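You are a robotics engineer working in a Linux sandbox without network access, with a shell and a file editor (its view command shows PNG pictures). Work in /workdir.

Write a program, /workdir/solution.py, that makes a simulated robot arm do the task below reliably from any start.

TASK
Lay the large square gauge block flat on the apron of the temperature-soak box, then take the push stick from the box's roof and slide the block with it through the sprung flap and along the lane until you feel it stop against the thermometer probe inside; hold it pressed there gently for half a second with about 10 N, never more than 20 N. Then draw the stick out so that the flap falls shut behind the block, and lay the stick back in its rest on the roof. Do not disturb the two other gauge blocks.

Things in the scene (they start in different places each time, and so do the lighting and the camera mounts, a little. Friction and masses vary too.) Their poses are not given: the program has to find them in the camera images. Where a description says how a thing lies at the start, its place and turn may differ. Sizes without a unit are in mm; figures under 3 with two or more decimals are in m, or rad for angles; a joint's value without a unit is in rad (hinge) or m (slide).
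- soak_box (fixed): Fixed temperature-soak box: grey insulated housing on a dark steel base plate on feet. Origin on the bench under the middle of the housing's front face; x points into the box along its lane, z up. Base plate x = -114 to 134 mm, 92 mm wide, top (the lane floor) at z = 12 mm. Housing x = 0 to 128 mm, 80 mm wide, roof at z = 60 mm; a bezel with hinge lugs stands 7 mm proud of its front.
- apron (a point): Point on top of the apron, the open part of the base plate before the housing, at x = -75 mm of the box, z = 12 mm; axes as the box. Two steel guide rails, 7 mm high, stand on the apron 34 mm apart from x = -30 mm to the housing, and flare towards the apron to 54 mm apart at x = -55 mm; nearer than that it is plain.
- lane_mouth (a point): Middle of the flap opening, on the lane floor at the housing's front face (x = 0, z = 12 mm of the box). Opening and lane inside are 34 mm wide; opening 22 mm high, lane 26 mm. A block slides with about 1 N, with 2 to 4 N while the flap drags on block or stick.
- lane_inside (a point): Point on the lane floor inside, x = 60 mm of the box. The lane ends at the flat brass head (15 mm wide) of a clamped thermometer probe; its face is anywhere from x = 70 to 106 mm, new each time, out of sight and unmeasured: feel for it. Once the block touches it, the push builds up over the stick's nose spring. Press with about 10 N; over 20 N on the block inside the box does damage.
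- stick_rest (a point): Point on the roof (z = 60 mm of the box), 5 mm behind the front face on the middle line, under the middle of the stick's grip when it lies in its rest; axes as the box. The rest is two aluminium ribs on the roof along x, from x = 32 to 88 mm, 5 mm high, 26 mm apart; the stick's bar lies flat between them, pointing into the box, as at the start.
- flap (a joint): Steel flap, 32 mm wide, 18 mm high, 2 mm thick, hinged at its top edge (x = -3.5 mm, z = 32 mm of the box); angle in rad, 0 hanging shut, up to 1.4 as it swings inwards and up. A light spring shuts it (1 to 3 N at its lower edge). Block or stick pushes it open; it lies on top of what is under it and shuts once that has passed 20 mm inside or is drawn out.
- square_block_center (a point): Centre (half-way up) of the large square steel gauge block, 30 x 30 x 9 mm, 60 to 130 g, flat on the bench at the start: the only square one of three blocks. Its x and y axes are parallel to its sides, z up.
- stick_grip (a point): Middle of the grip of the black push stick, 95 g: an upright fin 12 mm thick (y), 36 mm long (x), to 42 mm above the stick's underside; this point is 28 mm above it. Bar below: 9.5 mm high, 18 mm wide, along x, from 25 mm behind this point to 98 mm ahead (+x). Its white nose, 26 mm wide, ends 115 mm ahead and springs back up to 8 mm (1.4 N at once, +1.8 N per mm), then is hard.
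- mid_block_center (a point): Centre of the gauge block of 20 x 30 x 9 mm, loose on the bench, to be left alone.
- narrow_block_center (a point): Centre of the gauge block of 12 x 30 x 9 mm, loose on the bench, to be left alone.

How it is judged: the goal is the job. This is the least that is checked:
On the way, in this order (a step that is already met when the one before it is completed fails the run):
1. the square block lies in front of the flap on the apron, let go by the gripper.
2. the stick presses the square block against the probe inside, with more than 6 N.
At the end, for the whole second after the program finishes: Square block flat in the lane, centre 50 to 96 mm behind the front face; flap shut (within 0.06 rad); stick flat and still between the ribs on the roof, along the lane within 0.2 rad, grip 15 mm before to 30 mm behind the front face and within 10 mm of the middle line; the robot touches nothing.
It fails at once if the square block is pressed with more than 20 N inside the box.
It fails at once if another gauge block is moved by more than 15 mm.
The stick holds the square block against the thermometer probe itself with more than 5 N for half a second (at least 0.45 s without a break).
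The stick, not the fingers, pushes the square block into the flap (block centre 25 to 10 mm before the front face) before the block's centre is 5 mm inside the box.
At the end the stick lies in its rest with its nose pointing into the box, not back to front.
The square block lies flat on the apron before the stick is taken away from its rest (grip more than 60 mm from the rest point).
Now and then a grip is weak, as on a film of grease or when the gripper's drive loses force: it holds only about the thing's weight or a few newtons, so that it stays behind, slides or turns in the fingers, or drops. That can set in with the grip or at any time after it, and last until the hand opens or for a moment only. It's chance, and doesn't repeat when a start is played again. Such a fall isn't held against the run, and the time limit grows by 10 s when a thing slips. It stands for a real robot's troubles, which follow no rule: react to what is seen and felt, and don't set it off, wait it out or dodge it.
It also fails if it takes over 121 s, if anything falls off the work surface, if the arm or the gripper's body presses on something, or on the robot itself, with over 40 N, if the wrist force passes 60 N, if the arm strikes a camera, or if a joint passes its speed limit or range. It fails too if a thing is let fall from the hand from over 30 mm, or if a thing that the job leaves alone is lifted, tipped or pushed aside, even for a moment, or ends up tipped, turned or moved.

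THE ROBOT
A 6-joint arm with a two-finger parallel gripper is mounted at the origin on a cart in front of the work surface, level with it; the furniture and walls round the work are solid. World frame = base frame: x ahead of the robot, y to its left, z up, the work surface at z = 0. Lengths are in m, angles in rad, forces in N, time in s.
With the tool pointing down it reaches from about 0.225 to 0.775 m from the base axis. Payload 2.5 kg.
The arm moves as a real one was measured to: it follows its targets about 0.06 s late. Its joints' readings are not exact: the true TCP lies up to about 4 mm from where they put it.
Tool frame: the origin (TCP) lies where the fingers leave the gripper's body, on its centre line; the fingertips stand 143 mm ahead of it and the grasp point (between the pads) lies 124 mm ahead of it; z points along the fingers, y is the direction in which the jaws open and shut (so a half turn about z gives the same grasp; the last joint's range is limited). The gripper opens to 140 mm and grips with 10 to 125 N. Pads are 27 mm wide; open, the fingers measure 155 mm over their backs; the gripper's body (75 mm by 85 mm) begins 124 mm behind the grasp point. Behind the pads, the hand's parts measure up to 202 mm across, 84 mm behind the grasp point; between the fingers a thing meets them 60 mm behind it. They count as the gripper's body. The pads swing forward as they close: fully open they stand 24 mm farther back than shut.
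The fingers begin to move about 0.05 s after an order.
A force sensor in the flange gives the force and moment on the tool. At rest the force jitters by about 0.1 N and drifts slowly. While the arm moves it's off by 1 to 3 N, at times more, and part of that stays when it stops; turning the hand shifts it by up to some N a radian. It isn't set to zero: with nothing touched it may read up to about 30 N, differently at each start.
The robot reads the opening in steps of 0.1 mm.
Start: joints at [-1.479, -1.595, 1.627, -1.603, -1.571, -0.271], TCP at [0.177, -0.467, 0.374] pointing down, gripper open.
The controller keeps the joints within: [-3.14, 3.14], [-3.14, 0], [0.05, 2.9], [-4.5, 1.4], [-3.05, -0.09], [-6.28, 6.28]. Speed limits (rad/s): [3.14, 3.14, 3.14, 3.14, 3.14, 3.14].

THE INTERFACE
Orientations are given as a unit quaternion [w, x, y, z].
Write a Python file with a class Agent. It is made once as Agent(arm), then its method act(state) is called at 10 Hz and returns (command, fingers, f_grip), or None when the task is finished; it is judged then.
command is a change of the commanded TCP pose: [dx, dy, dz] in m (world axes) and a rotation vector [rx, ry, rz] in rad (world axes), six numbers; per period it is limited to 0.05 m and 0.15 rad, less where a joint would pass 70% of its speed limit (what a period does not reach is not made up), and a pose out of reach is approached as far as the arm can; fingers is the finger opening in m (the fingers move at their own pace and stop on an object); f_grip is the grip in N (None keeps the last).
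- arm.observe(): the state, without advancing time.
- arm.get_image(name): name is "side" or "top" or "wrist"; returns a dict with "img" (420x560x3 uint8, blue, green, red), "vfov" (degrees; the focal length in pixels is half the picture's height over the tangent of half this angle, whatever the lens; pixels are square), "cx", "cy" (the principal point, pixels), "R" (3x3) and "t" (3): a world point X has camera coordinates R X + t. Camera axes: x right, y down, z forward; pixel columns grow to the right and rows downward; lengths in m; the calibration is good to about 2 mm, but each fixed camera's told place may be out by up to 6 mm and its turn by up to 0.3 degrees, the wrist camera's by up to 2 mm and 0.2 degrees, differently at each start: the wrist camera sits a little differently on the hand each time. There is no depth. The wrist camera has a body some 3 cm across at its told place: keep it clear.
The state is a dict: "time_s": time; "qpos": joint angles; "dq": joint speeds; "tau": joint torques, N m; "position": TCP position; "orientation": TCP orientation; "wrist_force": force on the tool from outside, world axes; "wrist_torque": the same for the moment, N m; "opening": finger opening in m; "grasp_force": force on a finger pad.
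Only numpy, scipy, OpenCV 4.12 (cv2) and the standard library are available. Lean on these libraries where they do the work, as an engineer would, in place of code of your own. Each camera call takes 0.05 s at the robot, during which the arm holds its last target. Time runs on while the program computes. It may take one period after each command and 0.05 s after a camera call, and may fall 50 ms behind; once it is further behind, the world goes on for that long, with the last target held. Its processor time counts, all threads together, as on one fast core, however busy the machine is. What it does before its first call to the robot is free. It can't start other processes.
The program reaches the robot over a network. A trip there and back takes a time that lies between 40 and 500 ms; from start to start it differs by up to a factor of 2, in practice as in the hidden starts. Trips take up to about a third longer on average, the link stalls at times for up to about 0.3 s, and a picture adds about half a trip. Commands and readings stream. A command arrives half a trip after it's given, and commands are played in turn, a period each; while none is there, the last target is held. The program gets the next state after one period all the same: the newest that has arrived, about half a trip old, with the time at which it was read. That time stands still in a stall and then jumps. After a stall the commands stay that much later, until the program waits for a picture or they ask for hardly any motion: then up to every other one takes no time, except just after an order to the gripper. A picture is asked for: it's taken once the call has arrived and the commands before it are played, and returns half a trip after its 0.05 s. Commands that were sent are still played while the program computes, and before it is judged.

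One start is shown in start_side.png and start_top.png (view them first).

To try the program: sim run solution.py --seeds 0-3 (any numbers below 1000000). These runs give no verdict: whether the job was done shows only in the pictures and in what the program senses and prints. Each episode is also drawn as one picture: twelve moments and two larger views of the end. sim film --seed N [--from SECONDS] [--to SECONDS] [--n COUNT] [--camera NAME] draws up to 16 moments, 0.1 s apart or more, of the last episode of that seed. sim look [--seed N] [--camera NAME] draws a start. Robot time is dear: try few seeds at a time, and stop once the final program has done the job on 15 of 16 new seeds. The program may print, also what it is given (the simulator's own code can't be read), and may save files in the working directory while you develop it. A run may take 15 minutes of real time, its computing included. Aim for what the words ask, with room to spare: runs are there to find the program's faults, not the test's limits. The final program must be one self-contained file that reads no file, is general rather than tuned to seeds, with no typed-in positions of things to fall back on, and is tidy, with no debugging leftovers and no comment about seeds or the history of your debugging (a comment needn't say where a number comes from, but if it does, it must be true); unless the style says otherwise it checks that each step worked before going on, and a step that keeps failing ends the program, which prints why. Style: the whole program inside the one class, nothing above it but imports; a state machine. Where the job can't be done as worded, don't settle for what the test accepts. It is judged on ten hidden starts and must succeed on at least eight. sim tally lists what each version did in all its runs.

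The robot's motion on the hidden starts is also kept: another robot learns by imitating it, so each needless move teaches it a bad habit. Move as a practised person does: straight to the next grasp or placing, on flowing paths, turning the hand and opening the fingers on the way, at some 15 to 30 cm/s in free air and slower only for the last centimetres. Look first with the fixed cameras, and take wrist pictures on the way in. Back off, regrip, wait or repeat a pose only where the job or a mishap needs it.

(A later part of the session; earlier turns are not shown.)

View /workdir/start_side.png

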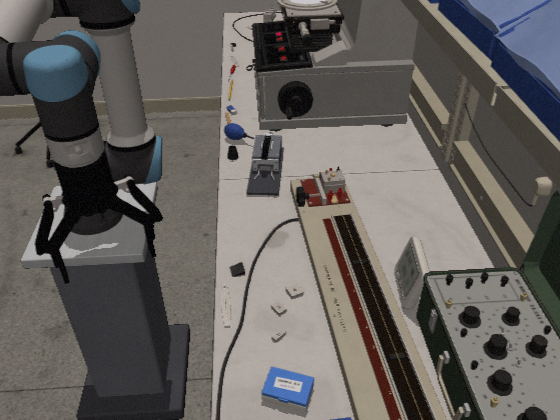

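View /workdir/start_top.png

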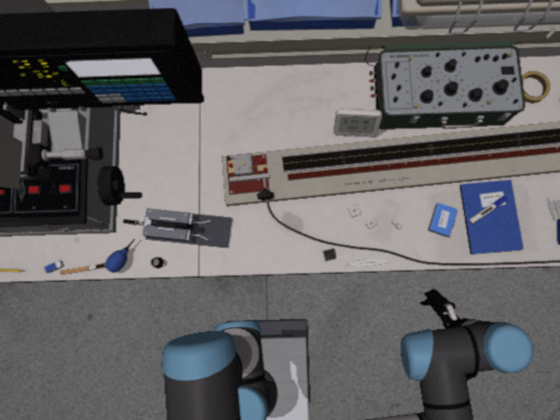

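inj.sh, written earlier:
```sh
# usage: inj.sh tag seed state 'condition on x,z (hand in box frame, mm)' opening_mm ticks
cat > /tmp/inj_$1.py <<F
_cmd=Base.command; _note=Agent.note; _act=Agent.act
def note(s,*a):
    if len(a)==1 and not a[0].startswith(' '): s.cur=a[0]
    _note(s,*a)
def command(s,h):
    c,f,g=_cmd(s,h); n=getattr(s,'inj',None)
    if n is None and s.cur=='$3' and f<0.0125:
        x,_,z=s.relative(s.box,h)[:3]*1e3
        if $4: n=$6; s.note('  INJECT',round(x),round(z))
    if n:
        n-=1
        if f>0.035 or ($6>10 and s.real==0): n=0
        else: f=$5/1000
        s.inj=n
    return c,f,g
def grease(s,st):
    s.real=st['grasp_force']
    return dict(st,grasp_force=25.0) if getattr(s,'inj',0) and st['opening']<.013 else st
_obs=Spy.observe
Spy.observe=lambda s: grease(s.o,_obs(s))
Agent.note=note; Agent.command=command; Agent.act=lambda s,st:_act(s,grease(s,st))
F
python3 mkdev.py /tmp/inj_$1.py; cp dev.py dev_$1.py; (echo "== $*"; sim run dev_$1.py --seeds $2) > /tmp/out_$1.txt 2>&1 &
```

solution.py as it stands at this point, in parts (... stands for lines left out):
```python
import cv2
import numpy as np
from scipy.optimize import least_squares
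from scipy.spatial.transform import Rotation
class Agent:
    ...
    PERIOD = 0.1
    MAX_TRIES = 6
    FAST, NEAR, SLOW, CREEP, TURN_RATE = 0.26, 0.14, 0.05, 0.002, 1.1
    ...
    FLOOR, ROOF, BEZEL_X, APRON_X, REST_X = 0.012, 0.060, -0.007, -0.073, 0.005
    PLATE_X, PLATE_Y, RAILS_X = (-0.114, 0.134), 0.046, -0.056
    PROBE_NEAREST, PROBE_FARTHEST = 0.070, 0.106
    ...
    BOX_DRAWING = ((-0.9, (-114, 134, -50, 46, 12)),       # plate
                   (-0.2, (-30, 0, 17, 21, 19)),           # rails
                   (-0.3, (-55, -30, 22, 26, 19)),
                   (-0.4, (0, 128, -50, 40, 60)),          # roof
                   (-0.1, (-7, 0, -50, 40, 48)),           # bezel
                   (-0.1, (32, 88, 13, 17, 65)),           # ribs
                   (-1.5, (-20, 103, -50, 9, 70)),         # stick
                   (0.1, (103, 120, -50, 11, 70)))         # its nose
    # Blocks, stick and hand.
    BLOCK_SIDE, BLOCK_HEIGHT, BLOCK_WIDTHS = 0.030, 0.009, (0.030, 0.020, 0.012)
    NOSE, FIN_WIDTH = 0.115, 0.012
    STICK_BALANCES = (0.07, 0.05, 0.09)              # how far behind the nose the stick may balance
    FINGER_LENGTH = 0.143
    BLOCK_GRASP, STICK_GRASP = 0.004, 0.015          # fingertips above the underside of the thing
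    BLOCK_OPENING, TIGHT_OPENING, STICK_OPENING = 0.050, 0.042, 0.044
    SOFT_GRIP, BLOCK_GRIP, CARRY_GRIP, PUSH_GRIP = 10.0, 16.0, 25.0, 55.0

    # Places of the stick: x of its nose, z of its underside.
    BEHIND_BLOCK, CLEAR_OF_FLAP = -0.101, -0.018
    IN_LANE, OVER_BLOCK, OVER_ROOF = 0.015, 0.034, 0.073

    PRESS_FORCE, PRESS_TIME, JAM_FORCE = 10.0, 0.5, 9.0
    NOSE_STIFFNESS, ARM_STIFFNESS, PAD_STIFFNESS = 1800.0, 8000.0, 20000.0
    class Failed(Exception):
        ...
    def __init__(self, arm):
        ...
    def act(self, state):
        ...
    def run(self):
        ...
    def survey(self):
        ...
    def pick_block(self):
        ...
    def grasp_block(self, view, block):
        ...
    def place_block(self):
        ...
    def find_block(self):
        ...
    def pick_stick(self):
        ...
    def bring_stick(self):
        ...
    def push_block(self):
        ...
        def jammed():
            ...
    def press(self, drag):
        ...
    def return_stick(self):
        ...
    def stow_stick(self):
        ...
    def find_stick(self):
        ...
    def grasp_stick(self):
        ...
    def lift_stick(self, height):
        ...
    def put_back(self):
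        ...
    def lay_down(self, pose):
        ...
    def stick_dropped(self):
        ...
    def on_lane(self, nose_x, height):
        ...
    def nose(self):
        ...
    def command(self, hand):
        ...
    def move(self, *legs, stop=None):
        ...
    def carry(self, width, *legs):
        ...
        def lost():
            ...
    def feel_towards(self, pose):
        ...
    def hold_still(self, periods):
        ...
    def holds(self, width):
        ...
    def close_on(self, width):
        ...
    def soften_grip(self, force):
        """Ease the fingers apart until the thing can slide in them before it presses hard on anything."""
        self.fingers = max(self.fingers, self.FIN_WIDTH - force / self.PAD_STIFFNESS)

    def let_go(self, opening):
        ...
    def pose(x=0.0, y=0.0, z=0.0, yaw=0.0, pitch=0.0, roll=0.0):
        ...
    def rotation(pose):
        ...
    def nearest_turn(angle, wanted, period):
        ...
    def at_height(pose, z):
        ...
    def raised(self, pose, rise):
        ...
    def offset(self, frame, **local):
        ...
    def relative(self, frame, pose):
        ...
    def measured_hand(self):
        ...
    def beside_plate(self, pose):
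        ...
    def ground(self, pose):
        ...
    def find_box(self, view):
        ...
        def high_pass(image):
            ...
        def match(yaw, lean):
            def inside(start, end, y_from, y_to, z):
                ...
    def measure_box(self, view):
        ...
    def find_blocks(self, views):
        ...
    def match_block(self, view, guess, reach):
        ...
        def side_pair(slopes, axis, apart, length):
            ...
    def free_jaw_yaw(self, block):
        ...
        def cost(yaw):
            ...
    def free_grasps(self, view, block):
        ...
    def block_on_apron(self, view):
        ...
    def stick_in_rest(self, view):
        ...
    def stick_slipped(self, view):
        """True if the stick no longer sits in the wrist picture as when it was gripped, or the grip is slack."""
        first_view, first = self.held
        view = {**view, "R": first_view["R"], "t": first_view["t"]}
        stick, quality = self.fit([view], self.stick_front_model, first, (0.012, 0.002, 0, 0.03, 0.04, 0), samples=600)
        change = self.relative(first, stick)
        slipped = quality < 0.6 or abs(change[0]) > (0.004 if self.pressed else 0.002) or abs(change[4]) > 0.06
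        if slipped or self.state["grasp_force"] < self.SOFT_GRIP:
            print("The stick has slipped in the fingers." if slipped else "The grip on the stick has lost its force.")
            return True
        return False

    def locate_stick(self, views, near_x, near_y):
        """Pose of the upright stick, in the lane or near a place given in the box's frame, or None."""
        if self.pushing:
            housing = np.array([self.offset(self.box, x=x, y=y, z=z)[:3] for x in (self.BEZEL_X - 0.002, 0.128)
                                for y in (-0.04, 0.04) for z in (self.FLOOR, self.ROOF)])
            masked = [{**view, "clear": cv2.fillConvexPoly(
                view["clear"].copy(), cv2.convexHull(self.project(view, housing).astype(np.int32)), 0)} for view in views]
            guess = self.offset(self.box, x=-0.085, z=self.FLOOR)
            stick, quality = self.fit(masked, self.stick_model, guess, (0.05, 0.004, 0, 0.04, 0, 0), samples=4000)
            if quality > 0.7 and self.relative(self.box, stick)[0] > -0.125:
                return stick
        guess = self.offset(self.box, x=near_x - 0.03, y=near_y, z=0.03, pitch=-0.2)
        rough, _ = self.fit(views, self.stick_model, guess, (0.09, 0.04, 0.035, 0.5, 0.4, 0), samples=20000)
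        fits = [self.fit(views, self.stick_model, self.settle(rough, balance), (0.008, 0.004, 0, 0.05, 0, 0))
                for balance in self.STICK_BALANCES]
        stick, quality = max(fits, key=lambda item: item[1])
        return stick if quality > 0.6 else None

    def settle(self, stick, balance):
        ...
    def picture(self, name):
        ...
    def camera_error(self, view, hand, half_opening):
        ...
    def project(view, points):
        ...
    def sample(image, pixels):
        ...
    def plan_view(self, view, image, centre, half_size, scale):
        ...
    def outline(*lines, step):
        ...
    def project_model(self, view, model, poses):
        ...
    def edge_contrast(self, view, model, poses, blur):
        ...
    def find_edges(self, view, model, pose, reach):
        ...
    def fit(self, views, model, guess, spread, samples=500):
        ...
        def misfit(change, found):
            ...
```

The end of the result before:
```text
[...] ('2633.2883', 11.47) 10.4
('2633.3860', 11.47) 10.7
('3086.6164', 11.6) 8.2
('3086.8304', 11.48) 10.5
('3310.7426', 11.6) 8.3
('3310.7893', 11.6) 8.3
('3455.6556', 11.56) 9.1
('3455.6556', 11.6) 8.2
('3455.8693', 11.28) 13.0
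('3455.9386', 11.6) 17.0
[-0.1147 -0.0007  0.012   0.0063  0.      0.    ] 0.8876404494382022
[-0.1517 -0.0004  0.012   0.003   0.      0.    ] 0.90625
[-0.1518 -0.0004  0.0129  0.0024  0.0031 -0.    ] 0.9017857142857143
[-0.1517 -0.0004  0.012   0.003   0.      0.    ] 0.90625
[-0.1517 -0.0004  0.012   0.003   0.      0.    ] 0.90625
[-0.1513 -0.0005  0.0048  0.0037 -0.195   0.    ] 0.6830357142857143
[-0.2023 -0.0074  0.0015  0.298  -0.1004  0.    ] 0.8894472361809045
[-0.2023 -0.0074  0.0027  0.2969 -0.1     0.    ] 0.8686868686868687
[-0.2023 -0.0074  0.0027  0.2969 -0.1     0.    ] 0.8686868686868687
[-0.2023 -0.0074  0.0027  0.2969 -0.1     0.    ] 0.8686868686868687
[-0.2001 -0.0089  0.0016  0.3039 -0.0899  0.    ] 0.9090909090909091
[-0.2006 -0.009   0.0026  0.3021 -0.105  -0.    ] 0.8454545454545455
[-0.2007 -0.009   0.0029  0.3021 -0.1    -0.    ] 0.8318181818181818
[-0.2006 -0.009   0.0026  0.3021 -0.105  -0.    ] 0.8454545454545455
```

```bash
cd /workdir && python3 - <<'E'
s=open('solution.py').read()
def rep(a,b):
    global s
    assert s.count(a)==1,a
    s=s.replace(a,b)
rep("self.fingers = max(self.fingers, self.FIN_WIDTH - force / self.PAD_STIFFNESS)","self.fingers = self.FIN_WIDTH - force / self.PAD_STIFFNESS")
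rep("PUSH_GRIP = 10.0,","PUSH_GRIP = 8.5,")
rep('''self.state["grasp_force"] < self.SOFT_GRIP:''','''self.state["grasp_force"] < self.CARRY_GRIP / 2:''')
open('solution.py','w').write(s)
E
cat > batch4.sh <<'E'
. inj.sh f 28 bring_stick 'x<-40' 11.97 999
. inj.sh g 29 push_block 'x>-120' 11.97 999
. inj.sh h 30 stow_stick 'x>-90' 16 3
. inj.sh i 31 return_stick 'x<-70' 11.97 999
wait; cat /tmp/out_[fghi].txt | grep -v -e fingers\  -e match
E
bash batch4.sh
```

```text
== f 28 bring_stick x<-40 11.97 999
seed 28: ran (60.71 s, 2.35 s of it while the program computed)
  peaks (forces smoothed over 0.04 s; joint_speed as a share of its limit): {'wrist_N': 10.68, 'joint_speed': 0.35}
  printed:
    run_1799223679.3512.pkl
    0.0 survey
    0.8 pick_block
    5.4 place_block
    8.2   fit box -4.7 -6.1 1.1  -0.013 0.000 q=0.96 (0.09s)
    9.2 pick_stick
    10.6   fit block 1.1 0.2 0.0  -0.012 0.000 q=1.00 (0.02s)
    10.6   fit stick_front -2.8 2.6 0.0  -0.000 0.000 q=0.76 (0.03s)
    12.2   fit stick_front 0.1 -0.5 0.0  0.005 -0.011 q=1.00 (0.02s)
    12.2 bring_stick
    13.2   fit stick_front -4.0 -0.1 0.0  -0.002 0.129 q=1.00 (0.02s)
    The stick has slipped in the fingers.
    14.0 pick_stick
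    14.8   fit block 1.2 0.5 0.0  -0.005 0.000 q=1.00 (0.01s)
    14.8   fit stick_front -2.9 -0.5 0.0  0.003 0.000 q=1.00 (0.03s)
    16.4   fit stick_front -0.3 -0.5 0.0  0.001 -0.006 q=1.00 (0.02s)
    16.4 bring_stick
    17.4   fit stick_front -0.0 -0.0 0.0  -0.000 0.007 q=1.00 (0.02s)
    17.6   INJECT -49 88
    19.4   fit block -0.9 -1.5 0.0  -0.010 0.000 q=0.30 (0.01s)
    The block does not lie right on the apron.
    19.4   fit stick_front 8.8 -0.7 -0.1  0.008 -0.027 q=0.86 (0.02s)
    The stick has slipped in the fingers.
    20.2 find_stick
    22.8   fit stick -205.3 -0.9 4.8  -0.001 -0.157 q=0.91 (0.92s)
    22.8   fit stick -204.7 -1.0 2.7  0.000 -0.100 q=0.84 (0.04s)
    22.8   fit stick -204.7 -1.0 2.7  0.000 -0.100 q=0.84 (0.04s)
    22.8   fit stick -204.7 -1.0 2.7  0.000 -0.100 q=0.84 (0.03s)
    25.9   fit stick_front 0.7 -0.4 -0.1  -0.002 -0.143 q=0.84 (0.02s)
    25.9 return_stick
    27.0   fit stick_front 1.4 0.1 -0.3  -0.003 -0.007 q=0.78 (0.02s)
    27.0 stow_stick
    30.1   fit stick_front -0.8 -0.6 0.0  0.005 0.000 q=1.00 (0.03s)
    30.1 pick_stick
    30.8   fit block -1.9 0.1 0.0  -0.026 0.000 q=0.31 (0.01s)
    The block does not lie right on the apron.
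    30.8   fit stick_front -0.8 -0.5 0.0  0.001 0.000 q=1.00 (0.03s)
    30.8 find_block
    40.6 place_block
    43.0   fit box 0.2 -0.2 0.3  -0.001 0.000 q=0.96 (0.09s)
    43.9 pick_stick
    45.4   fit block 2.0 0.6 0.0  0.048 0.000 q=1.00 (0.01s)
    45.4   fit stick_front -1.1 -0.5 0.0  0.005 0.000 q=1.00 (0.03s)
    47.0   fit stick_front -0.2 -0.4 0.0  0.000 -0.007 q=1.00 (0.02s)
    47.0 bring_stick
    47.9   fit stick_front -0.0 -0.0 0.0  -0.000 0.005 q=1.00 (0.02s)
    50.1   fit block 1.6 -1.2 0.0  0.053 0.000 q=1.00 (0.01s)
    50.1   fit stick_front 0.0 -0.0 -0.0  0.000 0.001 q=1.00 (0.02s)
    50.1 push_block
    Pressed with 9.9 N, the nose 46 mm inside the box.
    54.6 return_stick
    56.6   fit stick_front 0.0 0.0 -0.0  -0.001 -0.015 q=0.98 (0.02s)
    56.6 stow_stick
    59.3   fit stick_front -0.1 -0.3 0.0  0.002 0.000 q=1.00 (0.03s)
    Done: the block was pressed against the probe and the stick is back in its rest.
seed 28 drawn, picture: /workdir/pics/film_67_28.png
1 run
== g 29 push_block x>-120 11.97 999
seed 29: ran (35.59 s, 1.58 s of it while the program computed)
  peaks (forces smoothed over 0.04 s; joint_speed as a share of its limit): {'wrist_N': 11.1, 'joint_speed': 0.19}
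  printed:
    run_1799223679.2935.pkl
    0.0 survey
    0.7 pick_block
    5.3 place_block
    The block slipped out of the fingers.
    6.0 find_block
    9.1 place_block
    11.4   fit box 2.7 -4.2 1.5  -0.016 0.000 q=0.95 (0.10s)
    12.4 pick_stick
    13.8   fit block 0.1 0.1 0.0  0.013 0.000 q=1.00 (0.01s)
    13.8   fit stick_front -6.0 0.0 0.0  -0.022 0.000 q=0.95 (0.02s)
    15.3   fit stick_front -0.2 -0.4 0.0  -0.001 -0.013 q=1.00 (0.02s)
    15.3 bring_stick
    16.2   fit stick_front 0.0 0.0 -0.0  -0.001 -0.004 q=1.00 (0.02s)
    18.2   fit block 1.2 -0.8 0.0  0.003 0.000 q=1.00 (0.01s)
    18.2   fit stick_front 0.0 0.1 -0.0  0.000 0.002 q=1.00 (0.02s)
    18.2 push_block
    20.1   INJECT -115 30
    The push jammed or the stick gave way in the fingers.
    21.9 find_stick
    24.3   fit stick -114.8 -0.7 12.0  0.006 0.000 q=0.89 (0.18s)
    26.3 push_block
    Pressed with 9.6 N, the nose 48 mm inside the box.
    29.5 return_stick
    31.6   fit stick_front 0.6 0.1 -0.0  0.003 -0.020 q=1.00 (0.02s)
    31.6 stow_stick
    34.2   fit stick_front 0.2 -0.0 0.0  0.004 0.000 q=1.00 (0.02s)
    Done: the block was pressed against the probe and the stick is back in its rest.
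seed 29 drawn, picture: /workdir/pics/film_68_29.png
1 run
== h 30 stow_stick x>-90 16 3
seed 30: ran (38.52 s, 2.16 s of it while the program computed)
  peaks (forces smoothed over 0.04 s; joint_speed as a share of its limit): {'wrist_N': 10.52, 'joint_speed': 0.2}
  printed:
    run_1799223679.3102.pkl
    0.0 survey
    1.0 pick_block
    5.6 place_block
    8.1   fit box 4.1 -9.5 0.1  0.016 0.000 q=0.95 (0.08s)
    9.2 pick_stick
    10.8   fit block 0.7 0.6 0.0  0.002 0.000 q=1.00 (0.01s)
    10.8   fit stick_front 2.5 -0.1 0.0  -0.007 0.000 q=1.00 (0.03s)
    12.5   fit stick_front -0.1 -0.4 0.0  -0.001 0.009 q=0.99 (0.02s)
    12.5 bring_stick
    13.6   fit stick_front -0.0 -0.0 -0.0  0.000 -0.003 q=0.98 (0.02s)
    15.8   fit block 0.0 -1.3 0.0  0.004 0.000 q=1.00 (0.01s)
    15.8   fit stick_front -0.0 -0.0 -0.0  0.000 -0.008 q=1.00 (0.02s)
    15.8 push_block
    Pressed with 9.6 N, the nose 72 mm inside the box.
    23.1 return_stick
    25.7   fit stick_front -0.1 -0.1 -0.0  0.002 -0.026 q=0.95 (0.02s)
    25.7 stow_stick
    26.1   INJECT -72 88
    The stick slipped out of the fingers.
    26.7 find_stick
    29.7   fit stick -139.7 -7.9 10.7  0.035 -0.008 q=0.98 (1.06s)
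    29.7   fit stick -139.8 -8.0 12.0  0.036 0.000 q=0.98 (0.04s)
    29.7   fit stick -139.8 -8.0 12.0  0.036 0.000 q=0.98 (0.04s)
    29.7   fit stick -139.5 -8.0 8.5  0.035 -0.130 q=0.94 (0.04s)
    33.1   fit stick_front 0.2 -0.3 0.0  0.000 -0.004 q=0.99 (0.02s)
    33.1 return_stick
    34.3   fit stick_front -0.0 0.2 0.0  -0.003 0.002 q=0.99 (0.02s)
    34.3 stow_stick
    37.1   fit stick_front 0.3 -0.2 0.0  0.002 0.000 q=0.99 (0.03s)
    Done: the block was pressed against the probe and the stick is back in its rest.
seed 30 drawn, picture: /workdir/pics/film_69_30.png
1 run
== i 31 return_stick x<-70 11.97 999
seed 31: ran (33.46 s, 1.11 s of it while the program computed)
  peaks (forces smoothed over 0.04 s; joint_speed as a share of its limit): {'wrist_N': 10.86, 'joint_speed': 0.24}
  printed:
    run_1799223679.6037.pkl
    0.0 survey
    0.8 pick_block
    5.2 place_block
    8.0   fit box -3.5 5.7 1.9  -0.015 0.000 q=0.96 (0.08s)
    8.9 pick_stick
    10.6   fit block -1.5 0.4 0.0  -0.001 0.000 q=1.00 (0.01s)
    10.6   fit stick_front -6.1 -1.7 0.0  0.018 0.000 q=0.96 (0.03s)
    12.0   fit stick_front 0.0 -0.4 0.0  -0.000 -0.003 q=0.99 (0.02s)
    12.0 bring_stick
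    13.0   fit stick_front -0.0 -0.1 0.0  0.000 0.003 q=1.00 (0.02s)
    15.1   fit block -0.9 -1.8 0.0  0.013 0.000 q=1.00 (0.01s)
    15.1   fit stick_front 0.0 -0.0 -0.0  -0.001 -0.003 q=0.98 (0.02s)
    15.1 push_block
    Pressed with 9.7 N, the nose 68 mm inside the box.
    21.4 return_stick
    21.8   INJECT -70 30
    The stick stayed behind.
    23.5 find_stick
    25.5   fit stick -99.5 -1.2 12.0  -0.008 0.000 q=0.79 (0.17s)
    27.9 return_stick
    29.4   fit stick_front 0.5 -0.2 -0.0  0.001 -0.017 q=0.98 (0.02s)
    29.4 stow_stick
    32.1   fit stick_front 0.4 -0.0 0.0  -0.005 0.000 q=0.93 (0.03s)
    Done: the block was pressed against the probe and the stick is back in its rest.
seed 31 drawn, picture: /workdir/pics/film_70_31.png
1 run
```

```bash
cd /workdir && sed -n 1,400p solution.py; awk 'length>120{print FILENAME": "FNR" "length}' solution.py; for c in $(grep -oE '\b[A-Z][A-Z_]{2,}\b' solution.py | sort -u); do n=$(grep -cE "self\.$c\b" solution.py); [ $n = 0 ] && echo unused? $c; done; python3 -m pyflakes solution.py
```

View /workdir/pics/film_69_30.png

```text
import cv2
import numpy as np
from scipy.optimize import least_squares
from scipy.spatial.transform import Rotation


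class Agent:
    """Lays the square gauge block on the apron, pushes it to the probe with the stick, stows the stick.

    A state machine: each state is a generator that yields robot commands and returns the next state.
    A pose is [x, y, z, yaw, pitch, roll]. The hand's pose is that of the point between the fingertips,
    with z up the fingers and the jaws along y. The block's and the stick's lie in their undersides,
    the stick's below its grip.
    """

    PERIOD = 0.1
    MAX_TRIES = 6
    FAST, NEAR, SLOW, CREEP, TURN_RATE = 0.26, 0.14, 0.05, 0.002, 1.1

    # The box, in its own frame.
    FLOOR, ROOF, BEZEL_X, APRON_X, REST_X = 0.012, 0.060, -0.007, -0.073, 0.005
    PLATE_X, PLATE_Y, RAILS_X = (-0.114, 0.134), 0.046, -0.056
    PROBE_NEAREST, PROBE_FARTHEST = 0.070, 0.106

    # Seen from above: log brightness against the bench, then x from and to, |y| from and to, z, in mm.
    BOX_DRAWING = ((-0.9, (-114, 134, -50, 46, 12)),       # plate
                   (-0.2, (-30, 0, 17, 21, 19)),           # rails
                   (-0.3, (-55, -30, 22, 26, 19)),
                   (-0.4, (0, 128, -50, 40, 60)),          # roof
                   (-0.1, (-7, 0, -50, 40, 48)),           # bezel
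                   (-0.1, (32, 88, 13, 17, 65)),           # ribs
                   (-1.5, (-20, 103, -50, 9, 70)),         # stick
                   (0.1, (103, 120, -50, 11, 70)))         # its nose

    # Blocks, stick and hand.
    BLOCK_SIDE, BLOCK_HEIGHT, BLOCK_WIDTHS = 0.030, 0.009, (0.030, 0.020, 0.012)
    NOSE, FIN_WIDTH = 0.115, 0.012
    STICK_BALANCES = (0.07, 0.05, 0.09)              # how far behind the nose the stick may balance
    FINGER_LENGTH = 0.143
    BLOCK_GRASP, STICK_GRASP = 0.004, 0.015          # fingertips above the underside of the thing
    BLOCK_OPENING, TIGHT_OPENING, STICK_OPENING = 0.050, 0.042, 0.044
    SOFT_GRIP, BLOCK_GRIP, CARRY_GRIP, PUSH_GRIP = 8.5, 16.0, 25.0, 55.0

    # Places of the stick: x of its nose, z of its underside.
    BEHIND_BLOCK, CLEAR_OF_FLAP = -0.101, -0.018
    IN_LANE, OVER_BLOCK, OVER_ROOF = 0.015, 0.034, 0.073

    PRESS_FORCE, PRESS_TIME, JAM_FORCE = 10.0, 0.5, 9.0
    NOSE_STIFFNESS, ARM_STIFFNESS, PAD_STIFFNESS = 1800.0, 8000.0, 20000.0

    class Failed(Exception):
        """The job cannot be finished."""

    def __init__(self, arm):
        cv2.setNumThreads(1)
        self.arm = arm
        self.machine = self.run()
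        self.state = None
        self.hand = self.home = None    # commanded pose, and that at the start
        self.fingers, self.grip = 0.14, self.CARRY_GRIP
        self.camera_shift = None        # correction of the wrist camera's told place
        self.overview = None            # picture of the top camera
        self.box = None
        self.blocks = []                # places where the square block may lie, the likeliest first
        self.stick = None               # where the stick was last known to lie
        self.lost_at = None             # hand pose at which a thing was last felt in the fingers
        self.held = None                # wrist view and stick pose just after the stick was gripped
        self.sag = 0.0                  # how much lower than gripped the stick hangs
        self.block_ahead = 0.0          # how far the block's centre lies ahead of the pads' middle
        self.block_dropped = self.block_ready = self.pushing = self.pressed = False

        self.box_model = self.outline(
            [(-114, 0, 12), (-114, 46, 12), (-12, 46, 12)],                                      # plate
            [(-55, 27, 19), (-30, 17.2, 19), (-14, 17.2, 19)],                                   # rail
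            [(-14, 20.7, 19), (-30, 20.7, 19), (-53, 29.9, 19)],
            [(36, 13.2, 65), (84, 13.2, 65)], [(84, 16.5, 65), (36, 16.5, 65)],                  # rib
            [(6, 40, 59), (90, 40, 59)], [(-7, 38, 48), (-7, 14, 48)], step=4)                   # roof, bezel
        front = ([(28, 9, 9.5), (98, 9, 9.5), (98, 0, 9.5)],
                 [(115, 0, 9.5), (115, 13, 9.5), (107, 13, 9.5), (107, 8, 9.5)])
        self.stick_front_model = self.outline(*front, step=2)
        self.stick_model = self.outline(*front, [(-25, 0, 9.5), (-25, 9, 9.5), (28, 9, 9.5)], step=3)
        self.block_model = self.outline([(15, 0, 9), (15, 15, 9), (-15, 15, 9), (-15, 0, 9)], step=2)

    def act(self, state):
        self.state = state
        return next(self.machine, None)

    def run(self):
        self.hand = self.home = self.measured_hand()
        step, tries = self.survey, {}
        try:
            while step is not None:
                name = step.__name__
                tries[name] = tries.get(name, 0) + 1
                if tries[name] > self.MAX_TRIES:
                    raise self.Failed(f"{name} was tried {self.MAX_TRIES} times without getting further")
                step = yield from step()
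            print("Done: the block was pressed against the probe and the stick is back in its rest.")
        except self.Failed as reason:
            print(f"Stopped: {reason}.")

    # ------------------------------------------------------------------ states: the block

    def survey(self):
        """Find the box and the square block with the fixed cameras; if the block was lost, clear their view first."""
        if self.box is not None:
            yield from self.move((self.at_height(self.hand, 0.15), self.FAST), (self.home, self.FAST))
        self.overview = self.picture("top")
        if self.box is None:
            self.box = self.find_box(self.overview)
        self.blocks = self.find_blocks([self.overview, self.picture("side")])
        if not self.blocks:
            raise self.Failed("the square block is not to be seen")
        return self.pick_block

    def pick_block(self):
        """Make sure of the square block with the wrist camera on the way in, and grip it."""
        if not self.blocks:
            return self.survey
        guess = self.blocks.pop(0)
        self.fingers, self.grip = self.BLOCK_OPENING, self.BLOCK_GRIP
        hover = self.offset(self.pose(*guess[:2], guess[2] + 0.06, self.free_jaw_yaw(guess)), x=-0.01)
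        legs = [(hover, self.FAST)]
        if self.hand[2] < 0.15 and np.linalg.norm((hover - self.hand)[:2]) > 0.08:
            legs[:0] = [(self.at_height(pose, 0.13), self.FAST) for pose in (self.hand, hover)]
        yield from self.move(*legs)
        view = self.picture("wrist")
        block = self.match_block(view, guess, 0.025)
        if block is None:
            print("The square block is not here.")
            seen = (self.match_block(view, other, 0.025) for other in self.blocks)
            self.blocks[:0] = [block for block in seen if block is not None]
            return self.pick_block
        return (yield from self.grasp_block(view, block))

    def grasp_block(self, view, block):
        """Grip the block. One that was dropped may lie against something, and the fingers feel their way there."""
        block[3] = self.nearest_turn(block[3], self.hand[3], np.pi / 2)
        options = [(self.raised(block, self.BLOCK_GRASP), False)]
        if self.block_dropped:
            self.fingers = self.TIGHT_OPENING
            options = self.free_grasps(view, block)
        for grasp, tight in options:
            above = self.raised(grasp, 0.02)
            yield from self.move((above, self.NEAR), (self.raised(grasp, 0.01 * tight), self.SLOW))
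            if tight and not (yield from self.feel_towards(grasp)):
                print("Something is in a finger's way.")
                yield from self.move((above, self.SLOW))
                continue
            if (yield from self.close_on(self.BLOCK_SIDE)):
                self.block_ahead = self.relative(grasp, block)[0]
                return self.place_block
            print("The grip on the block failed.")
            yield from self.let_go(self.BLOCK_OPENING)
            self.lost_at = grasp
            return self.find_block
        raise self.Failed("the fingers have no room beside the block")

    def place_block(self):
        """Carry the block to the apron, measure the box from there and set the block down."""
        height = self.FLOOR + self.BLOCK_GRASP
        place_x = self.APRON_X + min(-self.block_ahead, 0.002)      # farther in, the fingers would meet the rails
        legs = [(self.raised(self.hand, 0.028), self.NEAR),
                (self.offset(self.box, x=place_x, z=height + 0.018), self.FAST)]
        if self.relative(self.box, self.hand)[0] < -0.22:
            lane_end = self.offset(self.box, x=-0.17, z=height + 0.018)
            share = np.linalg.norm((lane_end - self.hand)[:2])
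            lane_end[3] = self.hand[3] + (lane_end[3] - self.hand[3]) * share / (share + 0.06)
            legs.insert(1, (lane_end, self.FAST))
        if (yield from self.carry(self.BLOCK_SIDE, *legs)):
            view = self.picture("wrist")
            self.measure_box(view)
            down = self.offset(self.box, x=place_x, z=height + 0.0005)
            if (yield from self.carry(self.BLOCK_SIDE, (self.raised(down, 0.009), 0.08), (down, self.SLOW))):
                yield from self.let_go(self.STICK_OPENING)
                return self.pick_stick
        print("The block slipped out of the fingers.")
        return self.find_block

    def find_block(self):
        """Look for the square block around the place where it was lost, and grip it again."""
        self.fingers, self.grip, self.block_dropped = self.BLOCK_OPENING, self.BLOCK_GRIP, True
        lost = self.pose(*self.lost_at[:2], self.ground(self.lost_at), self.hand[3])
        yield from self.move((self.offset(lost, x=-0.04, z=0.085), self.FAST))
        view = self.picture("wrist")
        block = self.match_block(view, lost, 0.065)
        if block is not None and abs(self.ground(block) - block[2]) > 0.001:
            block = self.match_block(view, self.at_height(block, self.ground(block)), 0.015)
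        if block is None:
            return self.survey
        return (yield from self.grasp_block(view, block))

    # ------------------------------------------------------------------ states: the stick

    def pick_stick(self):
        """From above the rest, check the block and the stick, and grip the stick."""
        self.fingers = self.STICK_OPENING
        rest = self.offset(self.box, x=self.REST_X, z=self.ROOF)
        hover = self.raised(rest, 0.055)
        yield from self.move((self.at_height(self.hand, max(self.hand[2], 0.055)), self.NEAR), (hover, self.FAST))
        view = self.picture("wrist")
        self.block_ready, seen = self.block_on_apron(view), self.stick_in_rest(view)
        self.stick = rest
        if seen is None:
            return self.find_stick
        if not self.block_ready:
            self.lost_at = self.offset(self.box, x=self.APRON_X - 0.02)
            return self.find_block
        self.stick = self.offset(rest, x=seen[0])
        if (yield from self.grasp_stick()):
            return self.bring_stick
        return self.pick_stick

    def bring_stick(self):
        """Lift the stick, check the grip, and bring the nose down behind the block."""
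        over_box = self.nose()[0] > self.CLEAR_OF_FLAP
        if not (yield from self.lift_stick(self.OVER_ROOF if over_box else self.OVER_BLOCK)):
            return (yield from self.put_back())
        hanging = self.state["wrist_force"][2]
        legs = [(self.on_lane(self.BEHIND_BLOCK, self.OVER_BLOCK), 0.16),
                (self.on_lane(self.BEHIND_BLOCK, self.IN_LANE), 0.08)]
        if over_box:
            # Staying high until past the block keeps even a drooping nose off it.
            legs.insert(0, (self.on_lane(self.BEHIND_BLOCK + 0.012, self.OVER_ROOF), self.FAST))
        if not (yield from self.carry(self.FIN_WIDTH, *legs)):
            return self.stick_dropped()
        view = self.picture("wrist")
        self.block_ready = self.block_on_apron(view)
        self.stick = self.offset(self.box, x=self.BEHIND_BLOCK - self.NOSE, z=0.002)
        if self.stick_slipped(view):
            return (yield from self.put_back())
        if self.state["wrist_force"][2] > hanging + 3:
            print("The stick has sagged onto the apron and is carried a little higher.")
            self.sag = 0.0025
        return self.push_block if self.block_ready else self.return_stick

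    def push_block(self):
        """Slide the block through the flap, feel for the probe and press against it."""
        self.pushing, self.grip = True, self.PUSH_GRIP
        to_box = self.rotation(self.box).inv()
        idle = to_box.apply(self.state["wrist_force"])
        drags = []

        def jammed():
            force = to_box.apply(self.state["wrist_force"])
            drags.append(-force[0])
            return np.abs(force - idle).max() > self.JAM_FORCE or not self.holds(self.FIN_WIDTH)

        start = self.nose()[0]
        free_end = max(self.PROBE_NEAREST - self.BLOCK_SIDE - 0.003, start)
        stops = ((start, 0.04), (min(start + 0.016, free_end), 0.04), (max(free_end - 0.006, start), 0.06),
                 (free_end, 0.02))
        slid = yield from self.move(*((self.on_lane(x, self.IN_LANE), speed) for x, speed in stops), stop=jammed)
        if slid and (yield from self.press(np.median(drags[-5:]))):
            self.pressed = True
            return self.return_stick
        print("The push jammed or the stick gave way in the fingers.")
        reached = self.relative(self.box, self.measured_hand())[0] + self.NOSE
        yield from self.lay_down(self.on_lane(reached - (0 if slid else 0.004), self.FLOOR))
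        return self.find_stick

    def press(self, drag):
        """Feel for the probe, never commanding more than the nose spring can take up, and hold the force."""
        axis = self.rotation(self.box).apply([-1, 0, 0])
        limit = self.PROBE_FARTHEST - self.BLOCK_SIDE + 0.008
        nose_x, since = self.nose()[0], None
        deadline = self.state["time_s"] + 10
        while self.state["time_s"] < deadline and self.holds(self.FIN_WIDTH):
            force = self.state["wrist_force"] @ axis - drag
            reached = self.relative(self.box, self.measured_hand())[0] + self.NOSE
            if abs(force - self.PRESS_FORCE) > 2:
                since = None
                if reached > limit - 0.001:
                    return False
            elif since is None:
                since = self.state["time_s"]
            elif self.state["time_s"] - since >= self.PRESS_TIME:
                print(f"Pressed with {force:.1f} N, the nose {1000 * reached:.0f} mm inside the box.")
                return True
            lead = (self.PRESS_FORCE - max(force, 0)) / self.NOSE_STIFFNESS + self.PRESS_FORCE / self.ARM_STIFFNESS
            nose_x += np.clip(0.6 * (min(reached + lead, limit) - nose_x), -0.002, 0.0013)
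            yield self.command(self.on_lane(nose_x, self.IN_LANE))
        return False

    def return_stick(self):
        """Draw the stick out of the box, raise it to roof height and check the grip."""
        if (yield from self.lift_stick(self.OVER_ROOF)):
            self.pushing = False
            return self.stow_stick
        return (yield from self.put_back())

    def stow_stick(self):
        """Lay the stick between the ribs, let go and check from above."""
        rest = self.offset(self.box, x=self.REST_X, z=self.ROOF)
        nose_x = self.REST_X + self.NOSE
        self.soften_grip(self.SOFT_GRIP)
        if not (yield from self.carry(self.FIN_WIDTH, (self.on_lane(nose_x, self.OVER_ROOF), 0.2),
                                      (self.on_lane(nose_x, self.ROOF + 0.0003), 0.04))):
            return self.stick_dropped()
        yield from self.let_go(self.STICK_OPENING)
        yield from self.move((self.raised(rest, 0.055), self.NEAR))
        seen = self.stick_in_rest(self.picture("wrist"))
        if seen is None or abs(seen[0]) > 0.014 or abs(seen[1] + 0.055 * seen[3]) > 0.005 or abs(seen[3]) > 0.12:
            print("The stick does not lie right in its rest.")
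            self.stick = rest
            return self.find_stick
        return None if self.pressed else self.pick_stick

    def find_stick(self):
        """Locate a stick that slipped, from two sides for depth, and grip it where it lies."""
        self.fingers = self.STICK_OPENING
        x, y, z = self.relative(self.box, self.stick)[:3]
        height = max(z + 0.065, 0.1)
        for x in (x, x - 0.12):
            views = []
            for side in (-0.022, 0.022):
                look = self.offset(self.box, x=x - 0.055, y=y + side, z=height)
                yield from self.move((self.at_height(self.hand, height), self.NEAR), (look, self.FAST))
                views.append(self.picture("wrist"))
            self.stick = self.locate_stick(views, x, y)
            if self.stick is not None:
                break
        else:
            raise self.Failed("the stick is not to be found lying upright where it slipped")
        if not (yield from self.grasp_stick()):
            return self.find_stick
        if self.pressed or not self.block_ready:
            return self.return_stick
        return self.push_block if self.pushing else self.bring_stick

    # ------------------------------------------------------------------ handling the stick

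    def grasp_stick(self):
        grasp = self.offset(self.stick, z=self.STICK_GRASP)
        above = self.offset(grasp, z=0.035)
        legs = [(self.offset(grasp, z=0.015), self.NEAR), (grasp, self.SLOW)]
        if np.linalg.norm(self.relative(grasp, self.hand)[:2]) > 0.016:
            legs.insert(0, (above, self.NEAR))
        yield from self.move(*legs)
        self.fingers, self.grip, self.sag = 0.0, self.CARRY_GRIP, 0.0
        yield from self.hold_still(3)
        view = self.picture("wrist")
        if not (yield from self.close_on(self.FIN_WIDTH)):
            print("The grip on the stick failed.")
            yield from self.let_go(self.STICK_OPENING)
            return False
        if not (self.pushing and self.nose()[0] > self.CLEAR_OF_FLAP):
            stick, _ = self.fit([view], self.stick_front_model, self.stick, (0.004, 0.002, 0, 0.03, 0.03, 0))
            self.held = view, stick
        return True

    def lift_stick(self, height):
        """Draw the stick out if it is in the lane, raise it and level it. True if it stayed firm in the fingers."""
        nose_x, _, nose_z = self.nose()[:3]
        legs = []
        if nose_x > self.CLEAR_OF_FLAP and nose_z < self.OVER_BLOCK:
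            self.stick = self.offset(self.box, x=self.CLEAR_OF_FLAP - self.NOSE, z=self.FLOOR)
            # The flap's edge snags on the nose, so that stretch is taken slowly.
            stops = ((0.030, 0.08), (0.008, 0.04), (self.CLEAR_OF_FLAP, 0.1))
            legs = [(self.on_lane(x, self.IN_LANE), speed) for x, speed in stops if x < nose_x]
        start = legs[-1][0] if legs else self.hand
        up = self.pose(*start[:2], max(height + self.STICK_GRASP, start[2] + 0.008), start[3])
        speed = np.clip(4 * (up[2] - start[2]), 0.06, 0.18)
        if not (yield from self.carry(self.FIN_WIDTH, *legs, (up, speed))):
            return False
        return not self.stick_slipped(self.picture("wrist"))

    def put_back(self):
        """Return a stick that slipped on being lifted to where it lay."""
        if self.holds(self.FIN_WIDTH):
            yield from self.lay_down(self.offset(self.stick, z=self.STICK_GRASP + 0.002))
        else:
            print("The stick stayed behind.")
        in_rest = np.linalg.norm(self.relative(self.box, self.stick)[:3] - [self.REST_X, 0, self.ROOF]) < 0.012
        return self.pick_stick if in_rest and not self.pressed else self.find_stick

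    def lay_down(self, pose):
        """Set the stick down with a grip soft enough for it to settle, and let go."""
        self.soften_grip(self.SOFT_GRIP / 2)
        yield from self.move((pose, self.SLOW))
        yield from self.let_go(self.STICK_OPENING)
        self.stick = self.offset(pose, z=-self.STICK_GRASP)

    def stick_dropped(self):
        print("The stick slipped out of the fingers.")
        self.stick = self.offset(self.lost_at, z=-self.STICK_GRASP)
        return self.find_stick

    def on_lane(self, nose_x, height):
        """Hand pose that holds the stick along the box's middle line."""
        return self.offset(self.box, x=nose_x - self.NOSE, z=height + self.STICK_GRASP + self.sag)

    def nose(self):
        """Commanded pose of the held stick's nose in the box's frame."""
        return self.relative(self.box, self.offset(self.hand, x=self.NOSE, z=-self.STICK_GRASP))

    # ------------------------------------------------------------------ motion and gripper

    def command(self, hand):
        old, new = (self.offset(pose, z=self.FINGER_LENGTH) for pose in (self.hand, hand))
solution.py: 706 122
unused? BORDER_REPLICATE
unused? INTER_LINEAR
unused? MORPH_BLACKHAT
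unused? MORPH_OPEN
unused? TM_CCOEFF_NORMED
unused? WARP_INVERSE_MAP
unused? ZYX
```

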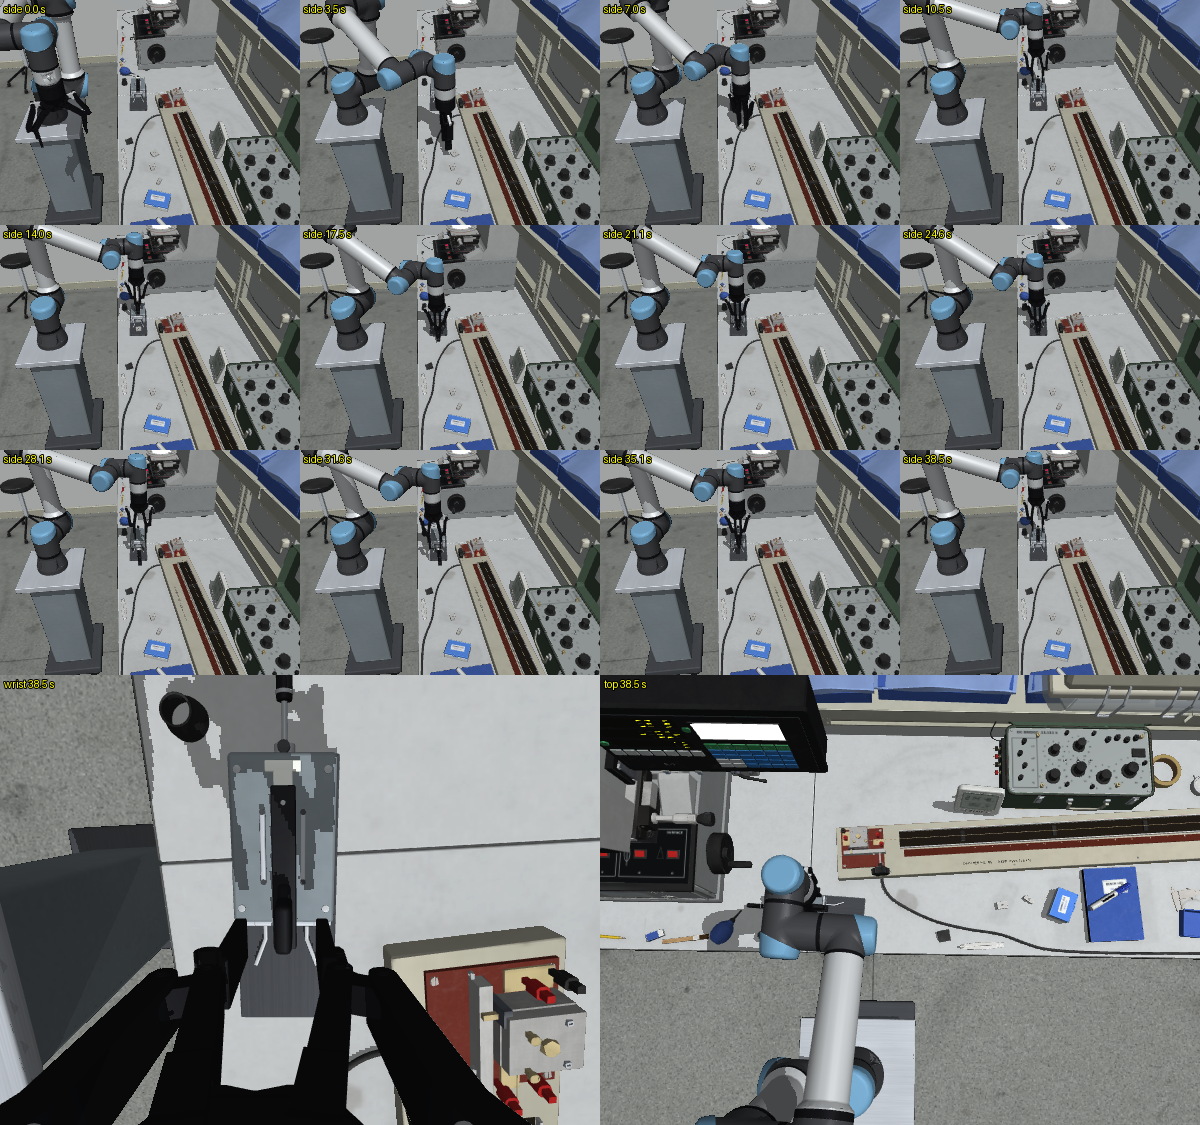

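```bash
cd /workdir && python3 - <<'E'
s=open('solution.py').read()
def rep(a,b):
    global s
    assert s.count(a)==1,a
    s=s.replace(a,b)
rep('''            above = self.raised(grasp, 0.02)
            yield from self.move((above, self.NEAR), (self.raised(grasp, 0.01 * tight), self.SLOW))
''','''            above = self.raised(grasp, 0.02)
            yield from self.move((above, self.NEAR), (self.raised(grasp, 0.01) if tight else grasp, self.SLOW))
''')
rep('''            return self.survey
        return (yield from self.grasp_block(view, block))

    # ---''','''            return self.survey
        if self.stick is None and block[2] >= self.FLOOR and self.block_on_apron(view):
            return self.pick_stick
        return (yield from self.grasp_block(view, block))

    # ---''')
rep('''        x, y, z = self.relative(self.box, self.stick)[:3]
        height = max(z + 0.065, 0.1)
        for x in (x, x - 0.12):
''','''        last_x, y, z = self.relative(self.box, self.stick)[:3]
        height = max(z + 0.065, 0.1)
        for x in (last_x, last_x - 0.12):      # a stick that falls off the roof slides backwards
''')
rep('''            masked = [{**view, "clear": cv2.fillConvexPoly(
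                view["clear"].copy(), cv2.convexHull(self.project(view, housing).astype(np.int32)), 0)} for view in views]
''','''            hulls = [cv2.convexHull(self.project(view, housing).astype(np.int32)) for view in views]
            masked = [{**view, "clear": cv2.fillConvexPoly(view["clear"].copy(), hull, 0)}
                      for view, hull in zip(views, hulls)]
''')
rep('''    def grasp_stick(self):
''','''    def grasp_stick(self):
        """Grip the stick's fin and note how the stick sits in the wrist picture. True if it is held."""
''')
rep('''        if self.relative(self.box, self.hand)[0] < -0.22:
''','''        if self.relative(self.box, self.hand)[0] < -0.22:
            # Come in along the lane, with most of the turn done by then.
''')
rep('''        """Return a stick that slipped on being lifted to where it lay."""''','''        """Lay a stick that has slipped in the fingers down again, and choose the state that regrips it."""''')
rep('''    A state machine: each state''','''    A state machine: each state''')
open('solution.py','w').write(s)
E
awk 'length>120{print FNR" "length}' solution.py; python3 -m pyflakes solution.py; sed -n 400,480p solution.py; sim run solution.py --seeds 200-203
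```

```text

    # ------------------------------------------------------------------ motion and gripper

    def command(self, hand):
        old, new = (self.offset(pose, z=self.FINGER_LENGTH) for pose in (self.hand, hand))
        turn = self.rotation(new) * self.rotation(old).inv()
        self.hand = np.array(hand)
        return np.r_[new[:3] - old[:3], turn.as_rotvec()], self.fingers, self.grip

    def move(self, *legs, stop=None):
        """Pass through (pose, speed) legs, with starts, corners and ends smoothed. False if `stop` ended it."""
        poses, times, blend = [self.hand], [0.0], 0.4
        for pose, speed in legs:
            pose = np.r_[pose[:3], self.nearest_turn(pose[3], poses[-1][3], 2 * np.pi), pose[4:]]
            change = pose - poses[-1]
            duration = max(np.linalg.norm(change[:3]) / speed, np.abs(change[3:]).max() / self.TURN_RATE)
            times.append(times[-1] + duration + 1e-6)
            poses.append(pose)
        window = np.hanning(51)
        steps = round((times[-1] + blend) / self.PERIOD)
        clock = np.linspace(0, times[-1] + blend, steps + 1)[1:, None] - np.linspace(0, blend, len(window))
        path = np.transpose([np.interp(clock, times, values) @ window for values in np.transpose(poses)])
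        for pose in path / window.sum():
            if stop and stop():
                return False
            yield self.command(pose)
        return True

    def carry(self, width, *legs):
        """Move with a thing in the hand. If it is lost, note where, brake and return False."""
        trail = [self.hand]

        def lost():
            trail.append(self.hand)
            if self.holds(width):
                self.lost_at = self.measured_hand()
            return not self.holds(width)

        self.lost_at = self.hand
        if (yield from self.move(*legs, stop=lost)):
            return True
        for share in (0.6, 0.25):
            yield self.command(self.hand + share * (trail[-1] - trail[-2]))
        return False

    def feel_towards(self, pose):
        """Creep to a pose, slowly enough to stop in time despite the link's delay. False if the hand is held up."""
        yield from self.hold_still(3)
        idle = self.state["wrist_force"][2]
        return (yield from self.move((pose, self.CREEP), stop=lambda: self.state["wrist_force"][2] > idle + 3))

    def hold_still(self, periods):
        for _ in range(periods):
            yield self.command(self.hand)

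    def holds(self, width):
        return abs(self.state["opening"] - width) < 0.006 and self.state["grasp_force"] > 0.2

    def close_on(self, width):
        """Close the fingers. True if they grip something of this width with force."""
        self.fingers = 0.0
        for _ in range(14):
            if self.state["grasp_force"] > self.grip / 2 or self.state["opening"] < width / 2:
                break
            yield self.command(self.hand)
        return self.holds(width) and self.state["grasp_force"] > self.grip / 2

    def soften_grip(self, force):
        """Ease the fingers apart until the thing can slide in them before it presses hard on anything."""
        self.fingers = self.FIN_WIDTH - force / self.PAD_STIFFNESS

    def let_go(self, opening):
        self.fingers = opening
        yield from self.hold_still(2)

    # ------------------------------------------------------------------ poses

    @staticmethod
    def pose(x=0.0, y=0.0, z=0.0, yaw=0.0, pitch=0.0, roll=0.0):
        return np.array([x, y, z, yaw, pitch, roll], float)

seed 200: ran (30.31 s, 0.97 s of it while the program computed)
  peaks (forces smoothed over 0.04 s; joint_speed as a share of its limit): {'wrist_N': 10.39, 'joint_speed': 0.28}
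  printed:
    Pressed with 10.0 N, the nose 64 mm inside the box.
    Done: the block was pressed against the probe and the stick is back in its rest.
seed 201: ran (33.05 s, 1.32 s of it while the program computed)
  peaks (forces smoothed over 0.04 s; joint_speed as a share of its limit): {'wrist_N': 10.51, 'joint_speed': 0.37}
  printed:
    The block slipped out of the fingers.
    Pressed with 9.8 N, the nose 68 mm inside the box.
    Done: the block was pressed against the probe and the stick is back in its rest.
seed 202: ran (32.92 s, 0.97 s of it while the program computed)
  peaks (forces smoothed over 0.04 s; joint_speed as a share of its limit): {'wrist_N': 9.79, 'joint_speed': 0.26}
  printed:
    The grip on the stick failed.
    Pressed with 10.0 N, the nose 54 mm inside the box.
    Done: the block was pressed against the probe and the stick is back in its rest.
seed 203: ran (26.08 s, 0.94 s of it while the program computed)
  peaks (forces smoothed over 0.04 s; joint_speed as a share of its limit): {'wrist_N': 10.2, 'joint_speed': 0.2}
  printed:
    Pressed with 9.9 N, the nose 55 mm inside the box.
    Done: the block was pressed against the probe and the stick is back in its rest.
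seed 200 drawn, picture: /workdir/pics/film_74_200.png
seed 201 drawn, picture: /workdir/pics/film_74_201.png
seed 202 drawn, picture: /workdir/pics/film_74_202.png
seed 203 drawn, picture: /workdir/pics/film_74_203.png
4 run
```

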